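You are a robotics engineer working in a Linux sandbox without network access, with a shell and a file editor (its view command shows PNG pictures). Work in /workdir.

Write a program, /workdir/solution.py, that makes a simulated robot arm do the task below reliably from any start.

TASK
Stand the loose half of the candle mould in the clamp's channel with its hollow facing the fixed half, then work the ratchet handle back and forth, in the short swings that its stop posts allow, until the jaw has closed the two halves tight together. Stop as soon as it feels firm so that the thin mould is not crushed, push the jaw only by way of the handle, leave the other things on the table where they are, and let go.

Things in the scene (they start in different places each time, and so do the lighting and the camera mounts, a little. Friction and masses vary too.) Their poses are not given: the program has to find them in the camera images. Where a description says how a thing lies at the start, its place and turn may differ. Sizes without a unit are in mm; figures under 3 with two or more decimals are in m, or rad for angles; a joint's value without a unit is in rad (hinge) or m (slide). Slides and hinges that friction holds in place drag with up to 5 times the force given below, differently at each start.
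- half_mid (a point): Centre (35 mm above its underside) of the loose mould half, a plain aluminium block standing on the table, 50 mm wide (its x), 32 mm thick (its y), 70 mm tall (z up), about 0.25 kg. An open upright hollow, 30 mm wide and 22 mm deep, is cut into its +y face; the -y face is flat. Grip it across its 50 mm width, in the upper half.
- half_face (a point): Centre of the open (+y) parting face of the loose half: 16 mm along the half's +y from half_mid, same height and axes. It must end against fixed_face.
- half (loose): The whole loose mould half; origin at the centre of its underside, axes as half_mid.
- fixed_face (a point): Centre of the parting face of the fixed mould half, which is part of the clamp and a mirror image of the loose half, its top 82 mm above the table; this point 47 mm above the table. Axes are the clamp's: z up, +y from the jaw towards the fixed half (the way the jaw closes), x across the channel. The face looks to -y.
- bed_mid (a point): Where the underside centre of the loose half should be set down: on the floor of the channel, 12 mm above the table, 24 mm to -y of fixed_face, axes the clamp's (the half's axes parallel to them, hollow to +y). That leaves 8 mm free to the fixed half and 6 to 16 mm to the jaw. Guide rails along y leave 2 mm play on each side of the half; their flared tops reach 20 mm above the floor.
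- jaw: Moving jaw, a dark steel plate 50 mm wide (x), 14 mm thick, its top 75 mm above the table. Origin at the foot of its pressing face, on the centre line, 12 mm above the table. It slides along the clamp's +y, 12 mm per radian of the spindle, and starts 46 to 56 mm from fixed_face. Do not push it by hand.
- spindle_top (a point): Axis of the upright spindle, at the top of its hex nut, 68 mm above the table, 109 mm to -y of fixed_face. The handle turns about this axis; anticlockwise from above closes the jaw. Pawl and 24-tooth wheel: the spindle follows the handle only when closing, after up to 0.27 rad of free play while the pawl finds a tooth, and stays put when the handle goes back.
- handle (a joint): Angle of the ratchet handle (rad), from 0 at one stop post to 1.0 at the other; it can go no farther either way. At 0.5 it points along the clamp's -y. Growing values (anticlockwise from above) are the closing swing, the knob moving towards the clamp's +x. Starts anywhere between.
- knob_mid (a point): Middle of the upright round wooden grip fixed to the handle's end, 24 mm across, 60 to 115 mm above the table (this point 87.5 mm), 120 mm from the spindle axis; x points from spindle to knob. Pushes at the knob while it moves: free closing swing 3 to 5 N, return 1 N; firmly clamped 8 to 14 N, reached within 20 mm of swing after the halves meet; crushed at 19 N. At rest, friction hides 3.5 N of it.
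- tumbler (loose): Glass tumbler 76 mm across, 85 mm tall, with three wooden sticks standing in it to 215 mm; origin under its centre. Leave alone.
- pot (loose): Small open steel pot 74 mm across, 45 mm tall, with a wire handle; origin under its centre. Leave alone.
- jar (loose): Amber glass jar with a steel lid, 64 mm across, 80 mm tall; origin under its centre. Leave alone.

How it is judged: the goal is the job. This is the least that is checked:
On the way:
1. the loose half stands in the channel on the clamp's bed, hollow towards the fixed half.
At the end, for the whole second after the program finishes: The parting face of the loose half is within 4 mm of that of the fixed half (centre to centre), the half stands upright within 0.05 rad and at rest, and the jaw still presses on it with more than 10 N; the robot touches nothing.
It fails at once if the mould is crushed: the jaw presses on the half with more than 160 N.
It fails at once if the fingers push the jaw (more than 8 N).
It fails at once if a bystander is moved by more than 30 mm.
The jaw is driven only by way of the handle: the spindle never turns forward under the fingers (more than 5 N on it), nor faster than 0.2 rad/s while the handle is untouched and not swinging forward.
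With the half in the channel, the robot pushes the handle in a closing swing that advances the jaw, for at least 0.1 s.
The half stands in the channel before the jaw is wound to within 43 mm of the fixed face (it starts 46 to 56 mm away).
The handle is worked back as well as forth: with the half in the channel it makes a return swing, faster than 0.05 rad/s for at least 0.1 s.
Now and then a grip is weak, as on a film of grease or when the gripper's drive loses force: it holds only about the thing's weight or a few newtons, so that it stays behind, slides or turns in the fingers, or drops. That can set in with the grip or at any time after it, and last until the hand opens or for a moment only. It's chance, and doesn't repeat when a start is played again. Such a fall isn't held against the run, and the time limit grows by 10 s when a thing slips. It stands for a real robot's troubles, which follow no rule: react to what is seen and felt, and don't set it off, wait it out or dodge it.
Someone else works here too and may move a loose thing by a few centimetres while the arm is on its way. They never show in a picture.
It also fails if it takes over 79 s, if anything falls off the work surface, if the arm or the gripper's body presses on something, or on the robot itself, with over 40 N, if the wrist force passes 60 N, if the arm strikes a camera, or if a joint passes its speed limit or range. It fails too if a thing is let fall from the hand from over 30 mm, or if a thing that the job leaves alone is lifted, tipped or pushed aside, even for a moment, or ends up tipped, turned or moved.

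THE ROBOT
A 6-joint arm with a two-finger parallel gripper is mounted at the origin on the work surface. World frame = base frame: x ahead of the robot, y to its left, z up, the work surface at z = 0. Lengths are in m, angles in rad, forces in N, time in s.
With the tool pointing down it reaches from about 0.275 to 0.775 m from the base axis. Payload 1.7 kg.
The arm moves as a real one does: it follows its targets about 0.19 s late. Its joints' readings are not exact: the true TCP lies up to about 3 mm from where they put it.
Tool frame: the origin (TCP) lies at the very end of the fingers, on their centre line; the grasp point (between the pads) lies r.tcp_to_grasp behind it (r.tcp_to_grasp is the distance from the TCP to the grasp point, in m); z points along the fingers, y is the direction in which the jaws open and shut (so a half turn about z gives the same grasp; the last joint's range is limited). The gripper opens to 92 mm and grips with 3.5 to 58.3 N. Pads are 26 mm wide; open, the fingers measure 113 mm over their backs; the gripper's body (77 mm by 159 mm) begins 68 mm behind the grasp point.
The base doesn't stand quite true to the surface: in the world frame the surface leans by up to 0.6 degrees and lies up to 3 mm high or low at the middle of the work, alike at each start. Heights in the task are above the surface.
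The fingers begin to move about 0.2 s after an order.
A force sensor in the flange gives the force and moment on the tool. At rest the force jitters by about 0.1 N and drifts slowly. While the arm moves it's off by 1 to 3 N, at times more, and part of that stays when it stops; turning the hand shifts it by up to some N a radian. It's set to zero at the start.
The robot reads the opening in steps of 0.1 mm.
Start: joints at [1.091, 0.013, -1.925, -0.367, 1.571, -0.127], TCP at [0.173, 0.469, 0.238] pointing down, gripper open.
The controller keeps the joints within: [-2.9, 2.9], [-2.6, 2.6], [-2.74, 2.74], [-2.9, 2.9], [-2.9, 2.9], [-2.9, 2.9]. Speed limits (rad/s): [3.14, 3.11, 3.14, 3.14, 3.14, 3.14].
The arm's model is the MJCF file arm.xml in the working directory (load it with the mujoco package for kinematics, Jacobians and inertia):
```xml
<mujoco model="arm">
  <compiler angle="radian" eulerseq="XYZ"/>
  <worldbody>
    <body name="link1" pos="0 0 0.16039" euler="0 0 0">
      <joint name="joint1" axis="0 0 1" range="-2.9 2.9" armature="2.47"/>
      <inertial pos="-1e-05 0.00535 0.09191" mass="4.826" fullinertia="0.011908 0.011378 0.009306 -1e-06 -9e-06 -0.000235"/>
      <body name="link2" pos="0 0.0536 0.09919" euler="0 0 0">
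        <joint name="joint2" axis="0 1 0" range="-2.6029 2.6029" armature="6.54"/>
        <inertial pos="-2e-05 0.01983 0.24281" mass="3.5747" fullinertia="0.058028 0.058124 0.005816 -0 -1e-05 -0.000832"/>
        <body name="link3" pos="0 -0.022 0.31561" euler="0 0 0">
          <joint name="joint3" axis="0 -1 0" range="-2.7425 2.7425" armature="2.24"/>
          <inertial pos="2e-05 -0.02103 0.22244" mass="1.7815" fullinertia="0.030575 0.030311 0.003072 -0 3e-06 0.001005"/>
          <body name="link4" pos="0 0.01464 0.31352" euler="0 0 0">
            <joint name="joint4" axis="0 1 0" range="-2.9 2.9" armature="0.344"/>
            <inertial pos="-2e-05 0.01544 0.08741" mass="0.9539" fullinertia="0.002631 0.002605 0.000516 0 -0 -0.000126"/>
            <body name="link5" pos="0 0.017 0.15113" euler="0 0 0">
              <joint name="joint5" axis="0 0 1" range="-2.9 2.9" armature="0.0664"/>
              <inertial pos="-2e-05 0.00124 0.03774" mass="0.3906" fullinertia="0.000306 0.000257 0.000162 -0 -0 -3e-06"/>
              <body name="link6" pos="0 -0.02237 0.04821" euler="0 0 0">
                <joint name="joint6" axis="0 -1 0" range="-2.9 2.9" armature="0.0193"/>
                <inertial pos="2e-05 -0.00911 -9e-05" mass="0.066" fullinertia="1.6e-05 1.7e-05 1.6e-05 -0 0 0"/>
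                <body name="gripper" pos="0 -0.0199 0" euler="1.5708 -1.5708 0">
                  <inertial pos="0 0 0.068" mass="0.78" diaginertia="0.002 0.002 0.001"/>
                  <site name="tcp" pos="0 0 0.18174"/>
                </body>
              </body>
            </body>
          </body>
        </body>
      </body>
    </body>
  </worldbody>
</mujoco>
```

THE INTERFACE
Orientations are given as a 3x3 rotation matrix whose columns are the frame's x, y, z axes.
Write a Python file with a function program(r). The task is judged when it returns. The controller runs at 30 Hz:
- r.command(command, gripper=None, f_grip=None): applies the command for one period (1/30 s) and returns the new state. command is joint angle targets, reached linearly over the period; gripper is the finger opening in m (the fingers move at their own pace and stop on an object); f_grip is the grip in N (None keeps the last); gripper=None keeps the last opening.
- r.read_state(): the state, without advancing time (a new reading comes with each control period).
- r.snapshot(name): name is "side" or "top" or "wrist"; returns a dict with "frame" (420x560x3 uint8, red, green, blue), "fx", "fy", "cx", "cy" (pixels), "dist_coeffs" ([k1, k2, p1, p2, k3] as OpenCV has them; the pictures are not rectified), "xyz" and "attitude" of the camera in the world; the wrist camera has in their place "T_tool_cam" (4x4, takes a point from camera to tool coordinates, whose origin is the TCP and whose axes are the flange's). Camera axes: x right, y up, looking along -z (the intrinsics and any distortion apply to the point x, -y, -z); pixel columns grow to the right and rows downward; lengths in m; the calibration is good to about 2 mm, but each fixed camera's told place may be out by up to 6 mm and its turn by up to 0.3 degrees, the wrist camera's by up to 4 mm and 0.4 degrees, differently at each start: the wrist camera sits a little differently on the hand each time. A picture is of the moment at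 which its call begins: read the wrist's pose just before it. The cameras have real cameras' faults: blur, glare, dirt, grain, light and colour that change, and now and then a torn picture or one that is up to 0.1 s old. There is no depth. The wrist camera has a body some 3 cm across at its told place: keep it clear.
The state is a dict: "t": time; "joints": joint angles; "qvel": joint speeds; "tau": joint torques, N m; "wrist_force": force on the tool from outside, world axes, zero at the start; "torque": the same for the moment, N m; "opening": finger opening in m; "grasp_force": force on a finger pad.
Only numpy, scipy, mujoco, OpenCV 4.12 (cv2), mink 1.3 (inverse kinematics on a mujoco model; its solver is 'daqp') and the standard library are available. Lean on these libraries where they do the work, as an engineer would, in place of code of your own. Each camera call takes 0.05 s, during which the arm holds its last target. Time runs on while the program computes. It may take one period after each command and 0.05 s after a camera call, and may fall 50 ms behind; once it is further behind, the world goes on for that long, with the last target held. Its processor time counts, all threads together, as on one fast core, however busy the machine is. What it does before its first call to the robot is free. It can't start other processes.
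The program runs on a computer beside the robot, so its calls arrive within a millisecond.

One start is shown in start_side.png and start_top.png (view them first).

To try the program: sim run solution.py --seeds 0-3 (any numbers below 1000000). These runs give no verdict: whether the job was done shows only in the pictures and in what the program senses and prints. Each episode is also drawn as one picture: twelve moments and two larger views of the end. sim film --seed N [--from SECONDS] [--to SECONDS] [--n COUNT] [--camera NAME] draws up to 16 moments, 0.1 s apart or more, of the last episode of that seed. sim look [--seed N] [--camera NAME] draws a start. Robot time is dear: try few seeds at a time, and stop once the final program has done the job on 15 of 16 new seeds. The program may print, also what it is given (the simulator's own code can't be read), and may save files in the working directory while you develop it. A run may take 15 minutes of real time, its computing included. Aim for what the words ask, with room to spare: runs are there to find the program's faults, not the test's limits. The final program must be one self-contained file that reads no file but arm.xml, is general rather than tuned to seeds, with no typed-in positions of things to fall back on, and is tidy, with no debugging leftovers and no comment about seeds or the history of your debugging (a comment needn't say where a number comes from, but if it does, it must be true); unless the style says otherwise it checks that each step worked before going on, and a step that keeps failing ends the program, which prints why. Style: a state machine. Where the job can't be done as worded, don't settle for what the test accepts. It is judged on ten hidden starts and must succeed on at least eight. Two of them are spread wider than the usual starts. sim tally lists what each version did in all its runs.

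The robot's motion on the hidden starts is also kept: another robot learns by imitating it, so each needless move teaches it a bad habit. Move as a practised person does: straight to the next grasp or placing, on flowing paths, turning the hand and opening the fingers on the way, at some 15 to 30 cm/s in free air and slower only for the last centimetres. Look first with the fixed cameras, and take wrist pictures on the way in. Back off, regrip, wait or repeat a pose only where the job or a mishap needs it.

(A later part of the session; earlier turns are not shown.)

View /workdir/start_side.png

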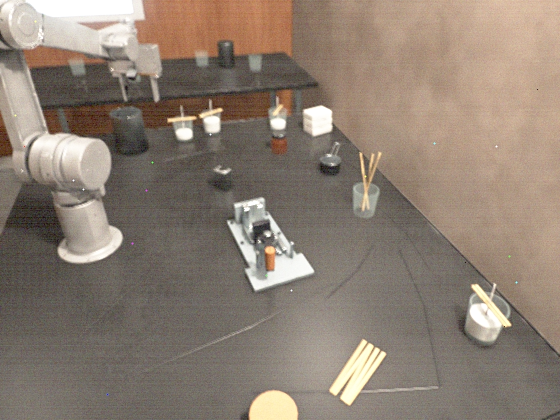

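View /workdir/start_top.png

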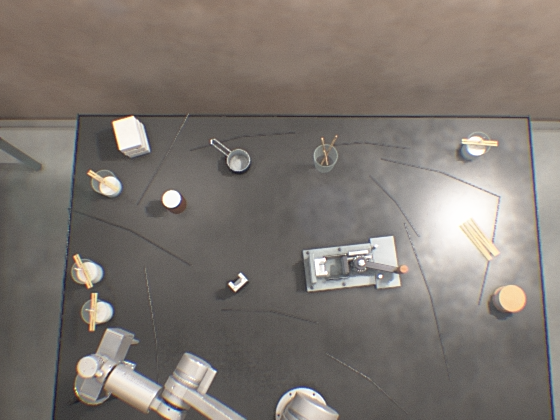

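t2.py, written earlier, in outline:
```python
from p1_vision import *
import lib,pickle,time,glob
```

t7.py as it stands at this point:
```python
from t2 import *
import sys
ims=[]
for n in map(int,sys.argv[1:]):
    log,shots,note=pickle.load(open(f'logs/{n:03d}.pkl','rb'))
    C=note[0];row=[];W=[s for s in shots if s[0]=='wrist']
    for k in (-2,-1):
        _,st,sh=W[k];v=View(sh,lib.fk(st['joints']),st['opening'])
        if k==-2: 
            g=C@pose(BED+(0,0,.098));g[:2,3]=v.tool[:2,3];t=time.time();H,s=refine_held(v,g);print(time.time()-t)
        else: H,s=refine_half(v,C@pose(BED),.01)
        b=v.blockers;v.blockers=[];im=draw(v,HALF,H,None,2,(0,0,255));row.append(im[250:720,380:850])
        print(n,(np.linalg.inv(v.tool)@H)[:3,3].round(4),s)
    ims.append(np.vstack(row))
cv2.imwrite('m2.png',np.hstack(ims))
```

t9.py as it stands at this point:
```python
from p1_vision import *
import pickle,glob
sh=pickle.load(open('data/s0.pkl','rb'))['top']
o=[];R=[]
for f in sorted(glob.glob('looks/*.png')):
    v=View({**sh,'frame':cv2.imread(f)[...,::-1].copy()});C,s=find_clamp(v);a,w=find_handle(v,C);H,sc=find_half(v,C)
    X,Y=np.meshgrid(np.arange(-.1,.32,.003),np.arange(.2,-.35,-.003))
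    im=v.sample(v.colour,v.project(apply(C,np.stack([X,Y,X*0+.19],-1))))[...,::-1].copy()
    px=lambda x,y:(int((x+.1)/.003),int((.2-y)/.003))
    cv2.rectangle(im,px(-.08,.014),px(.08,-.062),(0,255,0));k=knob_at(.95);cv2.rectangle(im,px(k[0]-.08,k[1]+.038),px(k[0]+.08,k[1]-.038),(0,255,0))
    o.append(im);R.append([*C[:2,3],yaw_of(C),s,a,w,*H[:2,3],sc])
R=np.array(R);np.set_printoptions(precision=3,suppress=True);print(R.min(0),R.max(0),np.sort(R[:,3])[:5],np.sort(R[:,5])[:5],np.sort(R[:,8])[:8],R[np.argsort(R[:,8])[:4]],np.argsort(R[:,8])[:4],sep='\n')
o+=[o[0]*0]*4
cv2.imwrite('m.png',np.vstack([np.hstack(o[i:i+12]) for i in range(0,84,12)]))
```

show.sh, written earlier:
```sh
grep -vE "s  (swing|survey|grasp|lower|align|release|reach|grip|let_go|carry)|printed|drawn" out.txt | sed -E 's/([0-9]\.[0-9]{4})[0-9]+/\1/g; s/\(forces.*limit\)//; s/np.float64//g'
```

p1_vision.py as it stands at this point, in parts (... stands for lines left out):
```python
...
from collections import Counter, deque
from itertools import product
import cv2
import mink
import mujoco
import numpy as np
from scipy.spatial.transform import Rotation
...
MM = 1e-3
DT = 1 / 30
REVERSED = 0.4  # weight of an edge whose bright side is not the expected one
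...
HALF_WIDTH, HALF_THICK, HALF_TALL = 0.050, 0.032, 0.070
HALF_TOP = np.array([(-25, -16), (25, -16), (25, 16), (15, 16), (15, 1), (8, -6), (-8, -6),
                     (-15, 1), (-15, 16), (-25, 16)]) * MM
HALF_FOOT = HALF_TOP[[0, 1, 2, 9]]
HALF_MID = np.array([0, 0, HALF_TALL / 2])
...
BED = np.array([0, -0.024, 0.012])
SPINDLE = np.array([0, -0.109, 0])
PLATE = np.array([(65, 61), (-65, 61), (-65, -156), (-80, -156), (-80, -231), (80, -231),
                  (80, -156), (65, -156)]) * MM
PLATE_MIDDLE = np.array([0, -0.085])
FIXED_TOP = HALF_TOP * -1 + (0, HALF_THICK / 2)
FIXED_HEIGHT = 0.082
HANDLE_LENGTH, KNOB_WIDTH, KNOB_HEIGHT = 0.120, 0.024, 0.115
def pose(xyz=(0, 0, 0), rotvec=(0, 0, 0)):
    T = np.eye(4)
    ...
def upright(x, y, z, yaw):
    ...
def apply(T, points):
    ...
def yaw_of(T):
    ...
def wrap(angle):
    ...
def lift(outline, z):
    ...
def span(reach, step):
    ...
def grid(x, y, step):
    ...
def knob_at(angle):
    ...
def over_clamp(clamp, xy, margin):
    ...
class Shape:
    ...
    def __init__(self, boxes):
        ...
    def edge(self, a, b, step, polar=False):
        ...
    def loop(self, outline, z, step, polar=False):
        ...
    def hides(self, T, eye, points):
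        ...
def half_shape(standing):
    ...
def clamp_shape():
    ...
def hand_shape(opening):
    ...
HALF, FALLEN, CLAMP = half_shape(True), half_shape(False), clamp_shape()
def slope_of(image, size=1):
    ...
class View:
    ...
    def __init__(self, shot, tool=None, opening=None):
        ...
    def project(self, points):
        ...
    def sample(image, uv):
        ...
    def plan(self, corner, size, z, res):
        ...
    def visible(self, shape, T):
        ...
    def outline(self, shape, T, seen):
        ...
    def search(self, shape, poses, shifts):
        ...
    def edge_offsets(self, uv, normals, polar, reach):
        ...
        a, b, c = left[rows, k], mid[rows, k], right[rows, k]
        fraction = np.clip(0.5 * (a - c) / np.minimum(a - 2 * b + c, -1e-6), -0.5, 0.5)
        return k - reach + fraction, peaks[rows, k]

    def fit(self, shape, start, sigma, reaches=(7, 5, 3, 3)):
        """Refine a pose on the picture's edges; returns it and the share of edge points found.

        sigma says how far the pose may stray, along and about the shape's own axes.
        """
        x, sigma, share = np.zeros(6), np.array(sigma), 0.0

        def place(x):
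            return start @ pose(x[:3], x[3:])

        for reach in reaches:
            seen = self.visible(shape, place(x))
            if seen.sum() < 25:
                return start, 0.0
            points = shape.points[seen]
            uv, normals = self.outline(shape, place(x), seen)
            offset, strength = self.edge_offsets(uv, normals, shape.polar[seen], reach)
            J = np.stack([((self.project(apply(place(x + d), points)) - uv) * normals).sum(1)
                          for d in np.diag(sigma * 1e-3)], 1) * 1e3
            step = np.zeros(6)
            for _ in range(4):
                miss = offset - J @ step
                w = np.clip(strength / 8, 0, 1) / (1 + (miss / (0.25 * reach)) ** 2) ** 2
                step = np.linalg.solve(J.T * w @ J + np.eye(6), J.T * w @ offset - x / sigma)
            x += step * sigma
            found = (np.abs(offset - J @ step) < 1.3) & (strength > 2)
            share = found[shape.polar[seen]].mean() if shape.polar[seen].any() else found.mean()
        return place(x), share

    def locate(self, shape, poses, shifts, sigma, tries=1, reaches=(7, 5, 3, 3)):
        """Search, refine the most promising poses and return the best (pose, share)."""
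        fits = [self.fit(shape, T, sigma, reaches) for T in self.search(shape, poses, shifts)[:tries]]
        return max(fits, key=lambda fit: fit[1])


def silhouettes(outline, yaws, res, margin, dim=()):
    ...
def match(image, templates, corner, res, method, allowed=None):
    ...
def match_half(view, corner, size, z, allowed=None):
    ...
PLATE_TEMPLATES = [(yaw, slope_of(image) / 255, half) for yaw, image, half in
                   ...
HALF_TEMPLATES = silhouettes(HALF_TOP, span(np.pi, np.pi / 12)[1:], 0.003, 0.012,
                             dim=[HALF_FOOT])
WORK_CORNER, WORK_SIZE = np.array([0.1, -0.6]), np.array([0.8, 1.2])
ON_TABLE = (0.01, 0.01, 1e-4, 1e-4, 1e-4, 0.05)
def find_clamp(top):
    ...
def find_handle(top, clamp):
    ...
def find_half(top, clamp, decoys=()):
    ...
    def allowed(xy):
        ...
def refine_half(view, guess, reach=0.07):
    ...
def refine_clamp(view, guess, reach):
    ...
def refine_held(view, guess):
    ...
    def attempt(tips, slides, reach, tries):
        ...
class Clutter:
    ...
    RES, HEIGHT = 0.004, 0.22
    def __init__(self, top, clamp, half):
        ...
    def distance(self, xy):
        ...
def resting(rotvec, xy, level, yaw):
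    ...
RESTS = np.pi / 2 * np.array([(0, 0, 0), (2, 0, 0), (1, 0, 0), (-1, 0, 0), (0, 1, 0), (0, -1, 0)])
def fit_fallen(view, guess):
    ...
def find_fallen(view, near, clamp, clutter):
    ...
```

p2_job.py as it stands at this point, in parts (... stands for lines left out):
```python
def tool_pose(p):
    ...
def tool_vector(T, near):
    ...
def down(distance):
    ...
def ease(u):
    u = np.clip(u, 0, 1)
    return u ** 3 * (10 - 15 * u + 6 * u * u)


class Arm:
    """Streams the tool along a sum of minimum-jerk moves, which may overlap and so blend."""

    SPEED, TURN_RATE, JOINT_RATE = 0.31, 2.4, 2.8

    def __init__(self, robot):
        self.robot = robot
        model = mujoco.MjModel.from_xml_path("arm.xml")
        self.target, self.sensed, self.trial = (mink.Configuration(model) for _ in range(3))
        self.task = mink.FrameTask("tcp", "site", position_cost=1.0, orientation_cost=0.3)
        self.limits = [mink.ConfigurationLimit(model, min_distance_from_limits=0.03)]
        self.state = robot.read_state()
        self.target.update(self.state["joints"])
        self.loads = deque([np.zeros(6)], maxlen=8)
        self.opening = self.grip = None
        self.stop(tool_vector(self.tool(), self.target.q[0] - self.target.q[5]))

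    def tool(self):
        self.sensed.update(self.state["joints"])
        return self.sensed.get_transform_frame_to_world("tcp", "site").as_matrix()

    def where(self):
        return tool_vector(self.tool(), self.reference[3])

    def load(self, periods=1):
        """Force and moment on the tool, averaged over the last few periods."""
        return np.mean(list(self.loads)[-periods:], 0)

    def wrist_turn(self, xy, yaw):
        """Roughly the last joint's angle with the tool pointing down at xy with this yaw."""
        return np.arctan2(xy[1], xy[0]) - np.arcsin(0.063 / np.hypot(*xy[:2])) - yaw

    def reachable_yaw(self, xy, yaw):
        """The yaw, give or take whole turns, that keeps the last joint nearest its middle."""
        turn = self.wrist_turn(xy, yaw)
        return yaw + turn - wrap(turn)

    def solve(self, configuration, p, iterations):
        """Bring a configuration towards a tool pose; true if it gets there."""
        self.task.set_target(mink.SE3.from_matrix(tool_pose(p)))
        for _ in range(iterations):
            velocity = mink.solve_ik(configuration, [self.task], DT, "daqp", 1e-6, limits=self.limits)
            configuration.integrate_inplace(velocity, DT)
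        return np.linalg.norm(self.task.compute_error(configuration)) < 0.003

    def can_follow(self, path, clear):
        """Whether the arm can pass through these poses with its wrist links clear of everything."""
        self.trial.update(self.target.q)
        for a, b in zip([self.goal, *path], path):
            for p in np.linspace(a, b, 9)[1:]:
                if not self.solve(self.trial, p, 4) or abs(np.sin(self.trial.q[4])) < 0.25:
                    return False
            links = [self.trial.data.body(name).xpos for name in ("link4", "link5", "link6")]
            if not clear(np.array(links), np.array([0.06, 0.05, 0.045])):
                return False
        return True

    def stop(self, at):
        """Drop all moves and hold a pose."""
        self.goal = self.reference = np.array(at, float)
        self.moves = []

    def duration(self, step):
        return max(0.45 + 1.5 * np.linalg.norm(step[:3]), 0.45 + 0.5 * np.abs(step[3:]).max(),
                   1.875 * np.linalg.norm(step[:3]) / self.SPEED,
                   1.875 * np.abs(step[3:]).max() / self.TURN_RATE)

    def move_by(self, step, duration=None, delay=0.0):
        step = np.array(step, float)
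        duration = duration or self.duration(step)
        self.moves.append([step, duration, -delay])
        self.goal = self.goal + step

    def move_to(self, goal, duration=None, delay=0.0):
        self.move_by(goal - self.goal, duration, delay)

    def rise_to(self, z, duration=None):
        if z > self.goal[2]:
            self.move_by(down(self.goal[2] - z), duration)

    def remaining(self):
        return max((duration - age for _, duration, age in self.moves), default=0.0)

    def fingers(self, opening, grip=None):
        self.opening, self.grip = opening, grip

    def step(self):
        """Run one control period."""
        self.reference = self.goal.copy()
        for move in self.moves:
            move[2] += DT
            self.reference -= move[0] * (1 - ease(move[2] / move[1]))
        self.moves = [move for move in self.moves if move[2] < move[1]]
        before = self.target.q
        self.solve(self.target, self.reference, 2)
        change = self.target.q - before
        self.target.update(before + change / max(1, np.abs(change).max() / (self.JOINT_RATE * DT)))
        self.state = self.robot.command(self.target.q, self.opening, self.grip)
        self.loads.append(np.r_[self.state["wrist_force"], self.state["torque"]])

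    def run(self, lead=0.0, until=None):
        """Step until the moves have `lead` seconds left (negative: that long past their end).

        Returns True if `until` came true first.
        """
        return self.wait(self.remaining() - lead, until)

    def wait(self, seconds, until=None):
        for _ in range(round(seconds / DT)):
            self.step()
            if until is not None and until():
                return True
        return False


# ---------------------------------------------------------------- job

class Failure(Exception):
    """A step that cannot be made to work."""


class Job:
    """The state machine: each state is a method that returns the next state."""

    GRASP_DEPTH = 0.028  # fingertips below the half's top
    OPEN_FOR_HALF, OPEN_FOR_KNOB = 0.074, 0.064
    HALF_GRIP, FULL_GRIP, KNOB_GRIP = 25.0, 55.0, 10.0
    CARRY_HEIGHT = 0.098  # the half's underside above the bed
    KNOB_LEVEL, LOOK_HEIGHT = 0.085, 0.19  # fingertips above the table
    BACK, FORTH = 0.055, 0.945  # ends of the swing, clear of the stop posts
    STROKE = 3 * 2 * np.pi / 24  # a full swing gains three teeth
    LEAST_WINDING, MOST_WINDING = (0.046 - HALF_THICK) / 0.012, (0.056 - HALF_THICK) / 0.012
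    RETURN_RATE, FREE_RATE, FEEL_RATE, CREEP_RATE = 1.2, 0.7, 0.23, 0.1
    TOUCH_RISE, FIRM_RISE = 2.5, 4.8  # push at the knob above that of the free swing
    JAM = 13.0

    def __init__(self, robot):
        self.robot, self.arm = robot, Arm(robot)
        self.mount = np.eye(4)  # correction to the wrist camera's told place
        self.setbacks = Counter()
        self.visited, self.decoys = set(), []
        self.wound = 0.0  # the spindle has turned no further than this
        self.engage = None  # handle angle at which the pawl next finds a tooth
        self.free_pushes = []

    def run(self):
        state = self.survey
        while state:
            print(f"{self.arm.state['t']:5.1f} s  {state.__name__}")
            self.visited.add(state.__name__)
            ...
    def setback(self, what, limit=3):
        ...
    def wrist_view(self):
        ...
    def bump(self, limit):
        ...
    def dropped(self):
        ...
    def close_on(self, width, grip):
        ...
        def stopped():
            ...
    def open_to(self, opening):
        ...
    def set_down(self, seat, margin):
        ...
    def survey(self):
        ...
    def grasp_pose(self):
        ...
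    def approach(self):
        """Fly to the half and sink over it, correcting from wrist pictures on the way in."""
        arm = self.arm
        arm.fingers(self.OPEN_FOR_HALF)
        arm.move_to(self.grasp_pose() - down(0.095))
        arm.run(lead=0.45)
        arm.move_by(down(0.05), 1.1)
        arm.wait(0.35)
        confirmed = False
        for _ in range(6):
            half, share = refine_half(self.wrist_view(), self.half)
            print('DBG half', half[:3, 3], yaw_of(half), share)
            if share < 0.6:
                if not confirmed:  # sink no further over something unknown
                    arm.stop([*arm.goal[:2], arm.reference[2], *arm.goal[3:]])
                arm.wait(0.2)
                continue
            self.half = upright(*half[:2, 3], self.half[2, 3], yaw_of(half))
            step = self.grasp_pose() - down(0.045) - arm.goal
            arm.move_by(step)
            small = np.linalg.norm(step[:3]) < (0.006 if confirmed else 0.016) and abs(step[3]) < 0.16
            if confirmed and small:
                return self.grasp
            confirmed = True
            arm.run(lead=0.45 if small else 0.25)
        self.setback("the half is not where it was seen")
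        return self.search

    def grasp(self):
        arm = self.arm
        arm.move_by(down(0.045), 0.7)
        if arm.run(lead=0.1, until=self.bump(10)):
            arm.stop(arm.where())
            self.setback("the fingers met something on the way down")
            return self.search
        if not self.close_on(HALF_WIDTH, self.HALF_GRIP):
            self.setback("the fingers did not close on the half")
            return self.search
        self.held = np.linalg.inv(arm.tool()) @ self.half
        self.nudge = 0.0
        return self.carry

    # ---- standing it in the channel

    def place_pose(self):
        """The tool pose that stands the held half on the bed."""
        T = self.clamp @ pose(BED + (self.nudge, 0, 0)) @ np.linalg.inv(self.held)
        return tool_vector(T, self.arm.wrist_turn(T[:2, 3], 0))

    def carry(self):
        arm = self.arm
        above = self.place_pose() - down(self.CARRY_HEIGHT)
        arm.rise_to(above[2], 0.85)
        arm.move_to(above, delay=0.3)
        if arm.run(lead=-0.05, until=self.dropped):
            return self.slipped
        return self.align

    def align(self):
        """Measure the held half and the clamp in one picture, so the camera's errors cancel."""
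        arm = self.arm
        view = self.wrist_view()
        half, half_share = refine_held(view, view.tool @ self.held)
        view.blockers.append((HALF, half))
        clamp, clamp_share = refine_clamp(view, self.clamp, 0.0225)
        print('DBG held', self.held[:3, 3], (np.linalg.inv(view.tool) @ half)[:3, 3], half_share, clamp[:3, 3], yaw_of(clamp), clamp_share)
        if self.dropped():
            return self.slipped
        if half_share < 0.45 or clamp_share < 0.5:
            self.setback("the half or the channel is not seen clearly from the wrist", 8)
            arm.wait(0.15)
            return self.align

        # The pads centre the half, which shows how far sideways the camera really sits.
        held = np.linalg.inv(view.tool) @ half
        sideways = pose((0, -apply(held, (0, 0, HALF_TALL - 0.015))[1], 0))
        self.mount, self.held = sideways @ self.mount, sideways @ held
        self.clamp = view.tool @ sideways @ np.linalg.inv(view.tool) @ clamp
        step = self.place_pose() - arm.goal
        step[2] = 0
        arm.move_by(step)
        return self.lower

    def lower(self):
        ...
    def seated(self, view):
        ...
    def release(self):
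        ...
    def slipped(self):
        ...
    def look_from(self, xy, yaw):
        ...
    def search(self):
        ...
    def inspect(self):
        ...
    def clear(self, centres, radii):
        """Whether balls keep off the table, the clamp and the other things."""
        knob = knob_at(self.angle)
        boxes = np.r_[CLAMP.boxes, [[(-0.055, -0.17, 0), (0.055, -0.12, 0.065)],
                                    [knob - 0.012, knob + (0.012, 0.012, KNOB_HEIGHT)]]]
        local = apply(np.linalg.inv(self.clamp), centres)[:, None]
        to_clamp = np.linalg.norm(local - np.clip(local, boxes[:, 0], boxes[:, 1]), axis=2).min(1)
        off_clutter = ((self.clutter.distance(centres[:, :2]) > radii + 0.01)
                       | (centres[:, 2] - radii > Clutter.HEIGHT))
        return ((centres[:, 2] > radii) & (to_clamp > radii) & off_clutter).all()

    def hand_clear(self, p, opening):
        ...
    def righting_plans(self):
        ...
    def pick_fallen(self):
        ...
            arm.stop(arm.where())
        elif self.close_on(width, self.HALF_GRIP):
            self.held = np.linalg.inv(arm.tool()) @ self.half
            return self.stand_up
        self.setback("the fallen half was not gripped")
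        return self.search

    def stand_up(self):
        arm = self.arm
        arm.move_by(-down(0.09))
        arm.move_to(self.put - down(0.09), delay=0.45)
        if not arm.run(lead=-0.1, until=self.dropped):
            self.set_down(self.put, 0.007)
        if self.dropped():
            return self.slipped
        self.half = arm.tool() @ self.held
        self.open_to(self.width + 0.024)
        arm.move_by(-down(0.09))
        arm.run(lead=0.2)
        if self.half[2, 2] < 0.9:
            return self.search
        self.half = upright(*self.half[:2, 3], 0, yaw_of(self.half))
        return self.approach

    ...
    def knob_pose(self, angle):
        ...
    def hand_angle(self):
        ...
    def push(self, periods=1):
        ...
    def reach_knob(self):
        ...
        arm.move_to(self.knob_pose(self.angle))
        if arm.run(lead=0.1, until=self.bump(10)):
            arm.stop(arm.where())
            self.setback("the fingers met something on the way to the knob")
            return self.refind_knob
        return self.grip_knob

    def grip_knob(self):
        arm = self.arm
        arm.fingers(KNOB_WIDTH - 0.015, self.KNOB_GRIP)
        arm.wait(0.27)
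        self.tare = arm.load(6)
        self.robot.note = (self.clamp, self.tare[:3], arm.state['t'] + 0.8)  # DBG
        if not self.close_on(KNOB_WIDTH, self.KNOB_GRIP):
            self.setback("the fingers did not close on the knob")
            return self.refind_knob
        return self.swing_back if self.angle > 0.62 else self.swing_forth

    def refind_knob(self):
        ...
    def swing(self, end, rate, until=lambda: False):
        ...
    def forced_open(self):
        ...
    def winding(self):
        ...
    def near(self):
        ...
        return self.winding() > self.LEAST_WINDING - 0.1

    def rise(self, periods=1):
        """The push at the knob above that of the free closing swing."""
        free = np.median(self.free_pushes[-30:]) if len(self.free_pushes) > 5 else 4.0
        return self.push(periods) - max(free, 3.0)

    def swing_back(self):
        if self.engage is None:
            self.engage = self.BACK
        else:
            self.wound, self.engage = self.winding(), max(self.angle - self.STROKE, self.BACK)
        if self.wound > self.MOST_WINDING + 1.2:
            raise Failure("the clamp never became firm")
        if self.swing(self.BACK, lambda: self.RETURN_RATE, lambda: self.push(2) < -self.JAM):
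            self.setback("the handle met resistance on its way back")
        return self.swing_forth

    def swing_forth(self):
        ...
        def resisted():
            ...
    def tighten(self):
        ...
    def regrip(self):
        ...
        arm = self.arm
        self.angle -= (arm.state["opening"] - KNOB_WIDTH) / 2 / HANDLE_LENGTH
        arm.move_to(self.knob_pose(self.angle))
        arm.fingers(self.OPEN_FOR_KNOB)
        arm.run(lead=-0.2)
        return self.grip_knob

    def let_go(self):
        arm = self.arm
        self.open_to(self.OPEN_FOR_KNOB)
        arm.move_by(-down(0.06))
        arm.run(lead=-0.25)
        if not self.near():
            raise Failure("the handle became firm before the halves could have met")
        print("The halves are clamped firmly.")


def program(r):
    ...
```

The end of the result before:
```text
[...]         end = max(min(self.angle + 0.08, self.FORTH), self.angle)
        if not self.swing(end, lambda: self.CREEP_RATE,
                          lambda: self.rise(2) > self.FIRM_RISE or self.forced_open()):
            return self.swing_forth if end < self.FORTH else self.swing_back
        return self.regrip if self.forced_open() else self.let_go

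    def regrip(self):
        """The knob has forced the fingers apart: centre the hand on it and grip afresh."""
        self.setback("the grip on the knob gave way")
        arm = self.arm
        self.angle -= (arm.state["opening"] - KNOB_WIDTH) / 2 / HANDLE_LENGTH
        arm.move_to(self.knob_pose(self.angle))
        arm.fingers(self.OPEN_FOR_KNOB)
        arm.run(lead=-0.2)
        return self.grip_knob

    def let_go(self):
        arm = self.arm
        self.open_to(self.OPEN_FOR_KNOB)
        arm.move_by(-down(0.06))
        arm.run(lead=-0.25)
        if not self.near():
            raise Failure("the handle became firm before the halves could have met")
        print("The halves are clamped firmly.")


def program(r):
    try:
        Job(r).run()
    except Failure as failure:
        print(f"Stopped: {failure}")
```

```bash
cd /workdir; cat > t12.py <<'E'
from t2 import *
import p1_vision as pv
np.set_printoptions(precision=3,suppress=True,linewidth=200)
for n,tm in [(4,1.8),(5,.8),(7,1.9),(10,1.8),(14,1.9),(16,1.2),(17,1.5)]:
    log,shots,note=pickle.load(open(f'logs/{n:03d}.pkl','rb'));v=View(shots[0][2]);H,_=find_half(v,find_clamp(v)[0])
    t=np.array([s['t'] for _,_,s in log]);d=lambda q:lib.fk(q)[:3,3]-apply(H,HALF_MID)
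    x=d(log[np.abs(t-tm).argmin()][2]['joints']);print(n,tm,np.linalg.norm(x).round(3),np.linalg.norm(x[:2]).round(3),[(round(s[1]['t'],2),np.linalg.norm(d(s[1]['joints'])).round(3).item()) for s in shots[2:4]])
R=[];ims=[]
for n in range(2,20):
    log,shots,note=pickle.load(open(f'logs/{n:03d}.pkl','rb'));v=View(shots[0][2]);H,_=find_half(v,find_clamp(v)[0]);r=[]
    for _,st,sh in shots[2:4]:
        v=View(sh,lib.fk(st['joints']),st['opening']);T,s=refine_half(v,H);r+=[s,T[2,3]]
        if s<.83:
            im=draw(v,HALF,T,None,3,(0,0,255));c=(v.project(apply(T,HALF_MID))*3).astype(int);ims.append(im[c[1]-200:c[1]+200,c[0]-200:c[0]+200])
    R.append(r)
print(np.array(R).T)
cv2.imwrite('m.png',np.hstack(ims[:5]))
E
OMP_NUM_THREADS=1 python t12.py
```

View /workdir/m.png

```text
4 1.8 0.174 0.11 [(2.37, 0.104), (2.98, 0.061)]
5 0.8 0.284 0.21 [(1.62, 0.11), (2.24, 0.063)]
7 1.9 0.169 0.106 [(2.46, 0.104), (3.04, 0.067)]
10 1.8 0.17 0.108 [(2.35, 0.103), (2.93, 0.066)]
14 1.9 0.256 0.208 [(2.92, 0.103), (3.51, 0.069)]
16 1.2 0.267 0.203 [(2.06, 0.105), (2.64, 0.07)]
17 1.5 0.282 0.232 [(2.52, 0.102), (3.11, 0.07)]
[[ 1.     0.943  1.     0.771  0.886  0.943  1.     0.943  1.     1.     1.     1.     1.     0.843  0.879  0.643  1.     1.   ]
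 [-0.    -0.002  0.     0.008  0.004  0.002  0.001 -0.004 -0.001 -0.002 -0.001  0.003  0.001  0.005  0.002  0.005 -0.002  0.001]
 [ 0.886  0.971  1.     0.957  1.     0.686  1.     1.     0.929  1.     1.     0.971  0.814  1.     1.     0.729  1.     1.   ]
 [-0.004 -0.003 -0.001  0.     0.002  0.001 -0.    -0.005 -0.002 -0.002 -0.002  0.002  0.007 -0.001  0.003  0.003 -0.004  0.001]]
```

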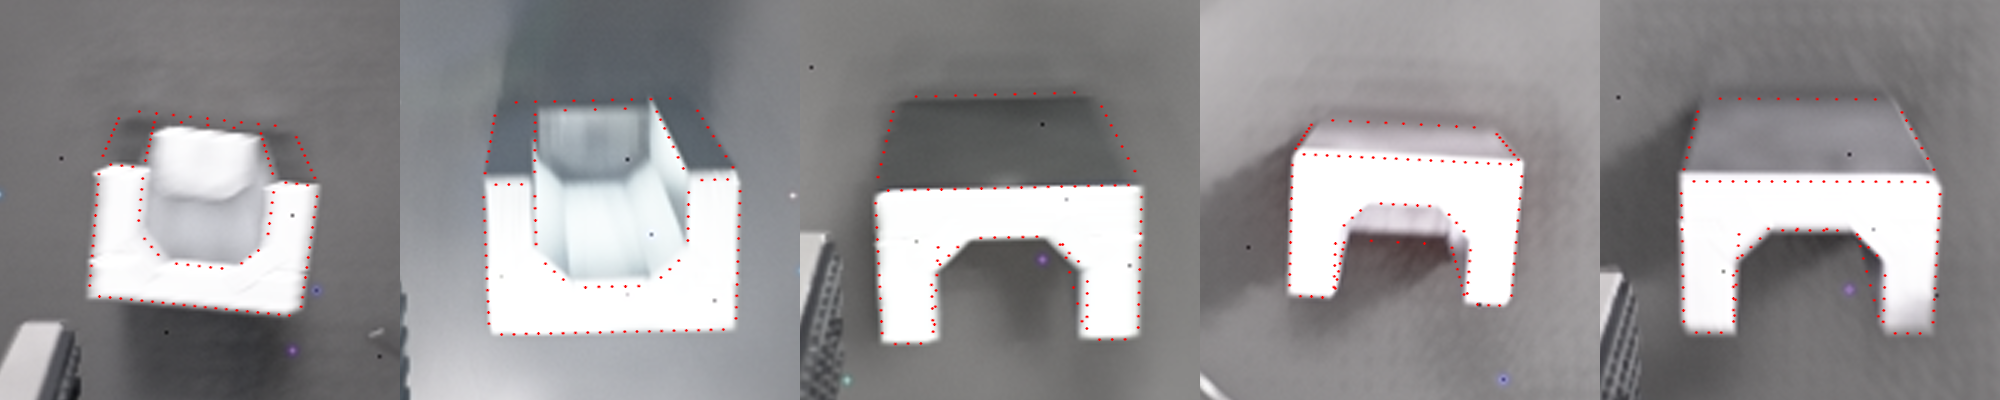

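```bash
cd /workdir; python - <<'E'
def rep(a,b):
    global s
    assert s.count(a)==1,(s.count(a),a)
    s=s.replace(a,b)
def cut(a,b,new):
    global s
    i=s.index(a);j=s.index(b,i);s=s[:i]+new+s[j:]
s=open('p1_vision.py').read()
cut('        sigma says how far','    def locate','''        sigma says how far the pose may stray, along and about the shape's own axes. A seventh
        unknown, in pixels, lets bright faces bloom outwards.
        """
        x, sigma, share = np.zeros(7), np.array(sigma), 0.0

        def place(x):
            return start @ pose(x[:3] * sigma[:3], x[3:6] * sigma[3:])

        for reach in reaches:
            seen = self.visible(shape, place(x))
            if seen.sum() < 25:
                return start, 0.0
            points, polar = shape.points[seen], shape.polar[seen]
            uv, normals = self.outline(shape, place(x), seen)
            bloom = -0.5 * polar
            offset, strength = self.edge_offsets(uv + x[6] * bloom[:, None] * normals, normals,
                                                 polar, reach)
            J = [((self.project(apply(place(x + d), points)) - uv) * normals).sum(1) * 1e3
                 for d in 1e-3 * np.eye(6, 7)]
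            J, step = np.stack([*J, bloom], 1), np.zeros(7)
            for _ in range(4):
                miss = offset - J @ step
                w = np.clip(strength / 8, 0, 1) / (1 + (miss / (0.25 * reach)) ** 2) ** 2
                step = np.linalg.solve(J.T * w @ J + np.eye(7), J.T * w @ offset - x)
            x += step
            found = (np.abs(offset - J @ step) < 1.3) & (strength > 2)
            share = found[polar].mean() if polar.any() else found.mean()
        return place(x), share

''')
rep("unknown, in pixels, lets","unknown lets")
open('p1_vision.py','w').write(s)
s=open('p2_job.py').read()
cut("        return max(0.45 + 1.5","    def move_by",'''        distance, turn = np.linalg.norm(step[:3]), np.hypot(step[3], 2.5 * step[4])
        return max(0.45 + 1.5 * distance, 0.45 + 0.5 * turn,
                   1.875 * distance / self.SPEED, 1.875 * turn / self.TURN_RATE)

''')
rep("        return ((centres[:, 2] > radii) & (to_clamp > radii) & off_clutter).all()","""        off_base = np.linalg.norm(centres[:, :2], axis=1) > radii + 0.11
        return ((centres[:, 2] > radii) & (to_clamp > radii) & off_clutter & off_base).all()""")
rep("keep off the table, the clamp and","keep off the table, the clamp, the robot's base and")
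rep("            if share < 0.6:\n","            if share < (0.5 if \"search\" in self.visited else 0.6):\n")
rep("""        clamp, clamp_share = refine_clamp(view, self.clamp, 0.0225)
        print('DBG held""","""        unclear = "the half or the channel is not seen clearly from the wrist"
        clamp, clamp_share = refine_clamp(view, self.clamp, 0.04 if self.setbacks[unclear] else 0.0225)
        print('DBG held""")
rep('self.setback("the half or the channel is not seen clearly from the wrist", 8)','self.setback(unclear, 8)')
rep("    def stand_up(self):\n",'    def stand_up(self):\n        """Lift the fallen half, give it the quarter turn and set it down."""\n')
rep("    def grasp(self):\n",'    def grasp(self):\n        """Sink the rest of the way and grip the half across its width."""\n')
rep("    def carry(self):\n",'    def carry(self):\n        """Lift the half and swing it over the channel, turning it on the way."""\n')
rep("    def grip_knob(self):\n",'    def grip_knob(self):\n        """Grip the knob lightly, zeroing the force sensor while the fingers travel."""\n')
rep("    def swing_back(self):\n",'    def swing_back(self):\n        """The return swing, in which the pawl rides over the teeth."""\n')
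rep("    def let_go(self):\n",'    def let_go(self):\n        """Open the fingers and lift the hand clear of the knob."""\n')
rep("    JAM = 13.0\n","    JAM = 13.0  # a push that no free swing needs\n")
rep("0.23, 0.1\n","0.23, 0.1  # rad/s\n")
rep("""        self.free_pushes = []
""","""        self.free_pushes = []
        self.clamp = self.half = None  # poses in the world
        self.held = self.width = None  # the half's pose in the tool frame, and the width gripped
        self.nudge = 0.0  # sideways correction to the placing, from feeling a rail
        self.angle = self.heading = self.tare = None  # handle angle, hand's yaw, sensor's zero
        self.top = self.clutter = self.first_view = self.put = None
""")
open('p2_job.py','w').write(s)
E
OMP_NUM_THREADS=1 python t12.py | tail -4; OMP_NUM_THREADS=1 python t7.py 2 3 4 5 8 13 14; OMP_NUM_THREADS=1 python t9.py | sed -n 3,5p
cat > p4_inject.py <<'E'

_cmd=_P.command
def _inj(s,q,g=None,f=None):
    st=s.r.read_state()
    if not hasattr(s,'t0'): s.t0=s.k0=None; s.mode=MODES[int(abs(s.shots[0][2]['xyz'][0])*1e6)%len(MODES)]; print('MODE',s.mode); s.done=False
    kind,a,b=s.mode
    if s.t0 is None and st['grasp_force']>5: s.t0=st['t']
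    if s.k0 is None and st['grasp_force']>5 and st['opening']<.027: s.k0=st['t']
    if kind=='drop' and s.t0 is not None and a<st['t']-s.t0+.2<a+b: g=.052
    if kind=='knob' and s.k0 is not None and st['t']-s.k0>a and not s.done:
        f=3.5
        if g>.03: s.done=True
    return _cmd(s,q,g,f)
_P.command=_inj
E
mk(){ cat p1_vision.py p2_job.py p3_dev.py p4_inject.py > dev.py; echo "MODES=$1" >> dev.py; sim run dev.py --seeds $2 > out.txt; sh show.sh; }
mk "[('drop',0.35,0.2)]" 102; mk "[('drop',2.9,0.1)]" 1;  mk "[('knob',1.0,0)]" 132
```

```text
[[ 0.986  0.943  1.     1.     1.     0.943  1.     0.943  1.     1.     1.     1.     1.     1.     0.955  0.957  1.     1.   ]
 [-0.    -0.001 -0.001  0.002  0.003  0.002  0.    -0.003 -0.002 -0.003 -0.003  0.002  0.001 -0.001  0.001  0.001 -0.003  0.001]
 [ 0.957  0.971  1.     0.886  1.     0.729  1.     1.     0.943  1.     1.     1.     1.     1.     1.     0.8    1.     1.   ]
 [-0.002 -0.003 -0.001 -0.001  0.002  0.001 -0.    -0.003 -0.001 -0.002 -0.003  0.002  0.003 -0.003  0.004  0.001 -0.003  0.001]]
0.008553028106689453
2 [ 0.0002 -0.0029  0.0439] 0.8142857142857143
2 [0.0013 0.0011 0.0554] 0.7571428571428571
0.008214473724365234
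3 [-0.0008  0.0001  0.0462] 0.7857142857142857
3 [0.0087 0.0124 0.06  ] 0.6
0.008075714111328125
4 [-0.0004  0.0005  0.0437] 0.8428571428571429
4 [ 0.0003 -0.0033  0.0561] 0.8
0.008291482925415039
5 [-0.0042  0.0006  0.0431] 0.8285714285714286
5 [-0.0019  0.0049  0.0551] 0.6142857142857143
0.06523585319519043
8 [-0.0005 -0.001   0.0434] 0.7285714285714285
8 [0.0004 0.0029 0.0538] 0.6571428571428571
0.00813436508178711
13 [-0.0002 -0.0006  0.0414] 0.8714285714285714
13 [0.0005 0.0033 0.0535] 0.7
0.00836944580078125
14 [-0.0019  0.0019  0.0406] 0.8428571428571429
14 [-0.0017 -0.0021  0.0539] 0.7857142857142857
[0.892 0.93  0.93  0.93  0.944]
[28.5   29.838 32.311 42.27  42.541]
[0.726 0.821 0.824 0.826 0.828 0.837 0.841 0.846]
seed 102: ran (19.26 s, 0.12 s of it while the program computed)
  peaks : {'wrist_N': 17.33, 'joint_speed': 0.32}; upsets: ['half was moved 26 mm at 1.8 s']
    DBG [0.6371 0.1524] -0.0971 0.9295 0.9342 0.1543 0.1542 77.6351 [0.526 0.261] 0.2617 0.9099
      0.0 s  approach
    MODE ('drop', 0.35, 0.2)
    DBG half [ 0.4964  0.2668 -0.0031] 0.3457 1.0
    DBG half [ 0.4962  0.2668 -0.0032] 0.3509 0.9571
      4.9 s  slipped
             the half slipped out of the fingers
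      5.1 s  approach
    DBG half [ 0.4936  0.2659 -0.0034] 0.3567 1.0
    DBG half [ 0.4937  0.2658 -0.0042] 0.3490 1.0
    DBG held [-0.0001 -0.0002  0.0427] [-0.0002 -0.0007  0.0473] 0.8857 [ 0.6312  0.1493 -0.0047] -0.0943 0.9420
    DBG contact 0.0010 [-0.668   0.3463  3.7305]
    DBG seated [ 0.0018 -0.0236  0.0123] 0.0348 0.7 0.8951
     16.7 s  tighten
    DBG peak 7.0883 4.8911 0.6834 1.3145
    The halves are clamped firmly.
    logs/020.pkl
1 run
seed 1: ran (18.32 s, 0.12 s of it while the program computed)
  peaks : {'wrist_N': 16.95, 'joint_speed': 0.39}
    DBG [0.4361 0.1007] 0.2240 0.9577 0.9624 0.2658 0.2657 93.7162 [0.388 0.378] 0.2617 0.8849
      0.0 s  approach
    MODE ('drop', 2.9, 0.1)
    DBG half [0.3903 0.3662 0.0008] 0.2237 0.9571
    DBG half [ 0.3906  0.3653 -0.0009] 0.2263 1.0
    DBG held [-0.0001 -0.0003  0.0428] [-0.0007 -0.003   0.0442] 0.8285 [0.4388 0.0892 0.0018] 0.2328 1.0
    DBG contact 0.0490 [-0.3696  0.8109  2.9562]
      6.1 s  slipped
             the half slipped out of the fingers
      6.1 s  search
    DBG seated [-0.0019 -0.024   0.012 ] -0.0093 1.0 1.0
     15.8 s  tighten
    DBG peak 6.5596 4.2449 0.1570 1.4645
    The halves are clamped firmly.
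    logs/021.pkl
1 run
seed 132: ran (23.18 s, 0.12 s of it while the program computed)
  peaks : {'wrist_N': 13.21, 'joint_speed': 0.82}
    DBG [0.613  0.1256] 0.1936 0.9953 0.9953 0.6157 0.6199 78.8918 [0.484 0.201] -1.3089 0.8575
      0.0 s  approach
    MODE ('knob', 1.0, 0)
    DBG half [0.4794 0.2033 0.0016] -1.4323 1.0
    DBG half [0.4792 0.2031 0.0009] -1.4345 0.9857
    DBG held [-0.0004 -0.0003  0.0428] [-0.0003  0.0012  0.0417] 0.9 [ 0.609   0.1282 -0.0012] 0.1959 1.0
    DBG contact 0.0030 [-1.3957 -0.4019  6.7782]
    DBG seated [ 0.0011 -0.0248  0.014 ] 0.0155 0.7285 0.9098
     17.0 s  tighten
    DBG peak 3.5726 4.5020 0.6824 1.6375
     18.0 s  regrip
             the grip on the knob gave way
     20.6 s  tighten
    DBG peak 5.3929 4.5020 0.1564 1.7417
    The halves are clamped firmly.
    logs/022.pkl
1 run
```

```bash
cd /workdir; python plot.py 20 22; python - <<'E'
import pickle,numpy as np
log,shots,note=pickle.load(open('logs/022.pkl','rb'))
v=np.abs([s['qvel'] for _,_,s in log]);t=np.array([s['t'] for _,_,s in log]);print(v.max(0).round(2),t[v.argmax(0)].round(1))
E
ls -t pics | head -1; cp pics/$(ls -t pics | head -1) m2.png
```

View /workdir/m.png

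View /workdir/m2.png

```text
[0.63 0.6  0.63 0.78 0.08 2.58] [ 1.6  4.6 11.   4.7 18.2  5.2]
film_40_132.png
```

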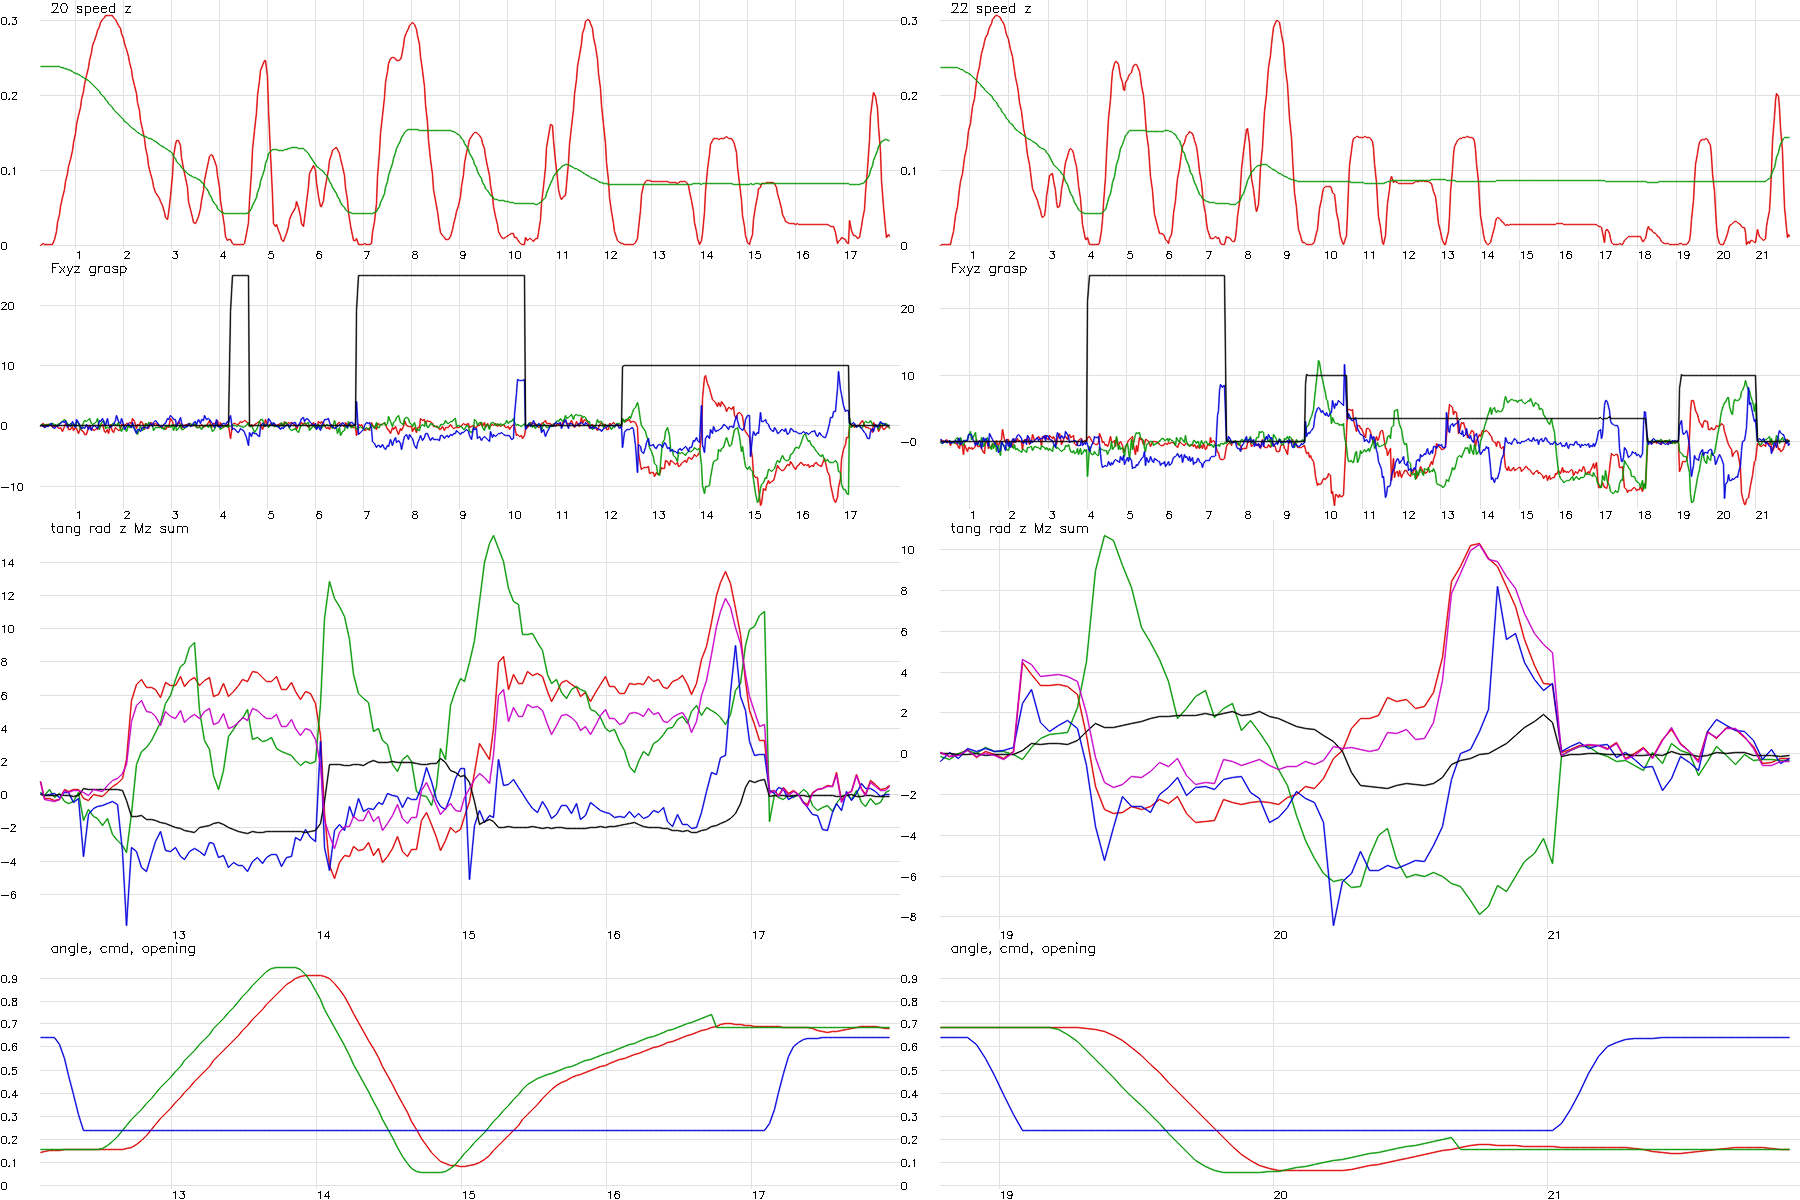

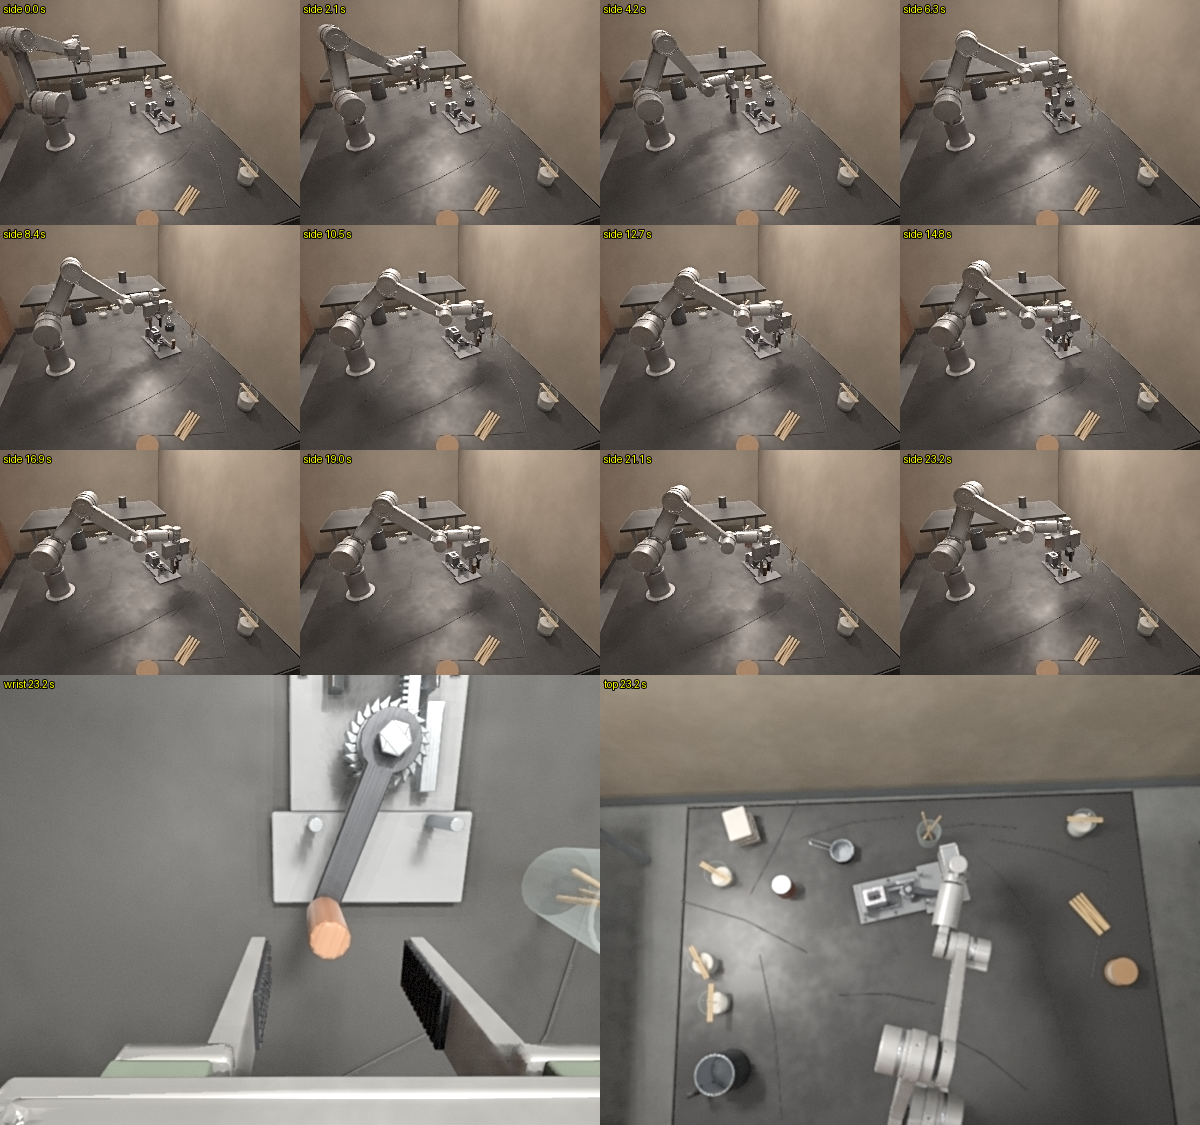

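```bash
cd /workdir; sed -i 's/KNOB_GRIP = 25.0, 55.0/KNOB_GRIP = 20.0, 55.0/; s/0.31, 2.4, 2.8/0.31, 2.25, 2.8/' p2_job.py
mk(){ cat p1_vision.py p2_job.py p3_dev.py p4_inject.py > dev.py; printf "MODES=$1\n$3\n" >> dev.py; sim run dev.py --seeds $2 > out.txt; sh show.sh; }
mk "[('drop',1.3,0.034)]" 160 ""
mk "[('none',0,0)]" 125 "_c=Job.carry\ndef carry(s):\n    s.nudge=0.0055; s.angle+=0.27\n    return _c(s)\nJob.carry=carry"
```

```text
seed 160: ran (27.34 s, 0.12 s of it while the program computed)
  peaks : {'wrist_N': 14.84, 'joint_speed': 0.78}; upsets: ['half was moved 26 mm at 2.2 s']
    DBG [0.6195 0.1171] 0.0738 0.9812 0.9765 0.8692 0.8666 68.0135 [0.499 0.183] -1.5707 0.9140
      0.0 s  approach
    MODE ('drop', 1.3, 0.034)
    DBG half [0.5138 0.2134 0.0074] -1.6540 0.6142
    DBG half [0.515  0.213  0.0073] -1.6556 0.6857
      5.8 s  slipped
             the half slipped out of the fingers
      5.8 s  search
    DBG seated [-0.0022 -0.0321  0.0119] 0.0121 0.5797 0.7763
    Stopped: the clamp never became firm
    logs/023.pkl
1 run
seed 125: ran (27.57 s, 0.12 s of it while the program computed)
  peaks : {'wrist_N': 56.2, 'joint_speed': 0.32}; upsets: ['half was moved 32 mm at 1.3 s']
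    DBG [0.665  0.0951] -0.1570 0.9859 0.9812 0.1609 0.1608 46.0540 [0.436 0.375] 1.3089 0.9145
      0.0 s  approach
    MODE ('none', 0, 0)
    DBG half [ 0.4726  0.3909 -0.0014] 1.2702 0.7571
    DBG half [ 0.4722  0.3905 -0.0015] 1.2745 0.8714
    DBG held [-0.0002  0.0002  0.0426] [-0.0007  0.0011  0.0438] 0.7714 [ 0.6703  0.0971 -0.0016] -0.1563 0.9340
    DBG contact 0.0158 [-38.3009   3.4811  39.8542]
             the half did not come down on the bed
    DBG held [-0.0007 -0.      0.0438] [ 0.0008 -0.0001  0.042 ] 0.9142 [ 0.6713  0.0955 -0.0003] -0.1557 0.9887
    DBG contact 0.0145 [-14.9308   1.6256  17.5268]
             the half did not come down on the bed
    DBG held [0.0008 0.     0.042 ] [0.0009 0.0002 0.0416] 0.8857 [ 0.6712  0.0954 -0.0001] -0.1555 0.9891
    DBG contact 0.0129 [-36.2033   1.7119  39.0731]
             the half did not come down on the bed
    DBG held [0.0009 0.0001 0.0416] [0.0007 0.0001 0.0413] 0.8714 [0.6713 0.0956 0.    ] -0.1555 1.0
    DBG contact 0.0124 [-30.3143   1.2074  35.7565]
             the half did not come down on the bed
    DBG held [0.0007 0.0001 0.0413] [0.0006 0.0001 0.0398] 0.8142 [0.6712 0.0955 0.0001] -0.1552 1.0
    DBG contact 0.0016 [-0.8397  0.1045  8.8249]
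    DBG seated [ 0.0006 -0.0228  0.0127] 0.0188 0.7285 0.8720
             the fingers met something on the way to the knob
     14.3 s  refind_knob
     25.0 s  tighten
    DBG peak 6.5186 3.6671 0.4292 1.8079
    The halves are clamped firmly.
    logs/024.pkl
1 run
```

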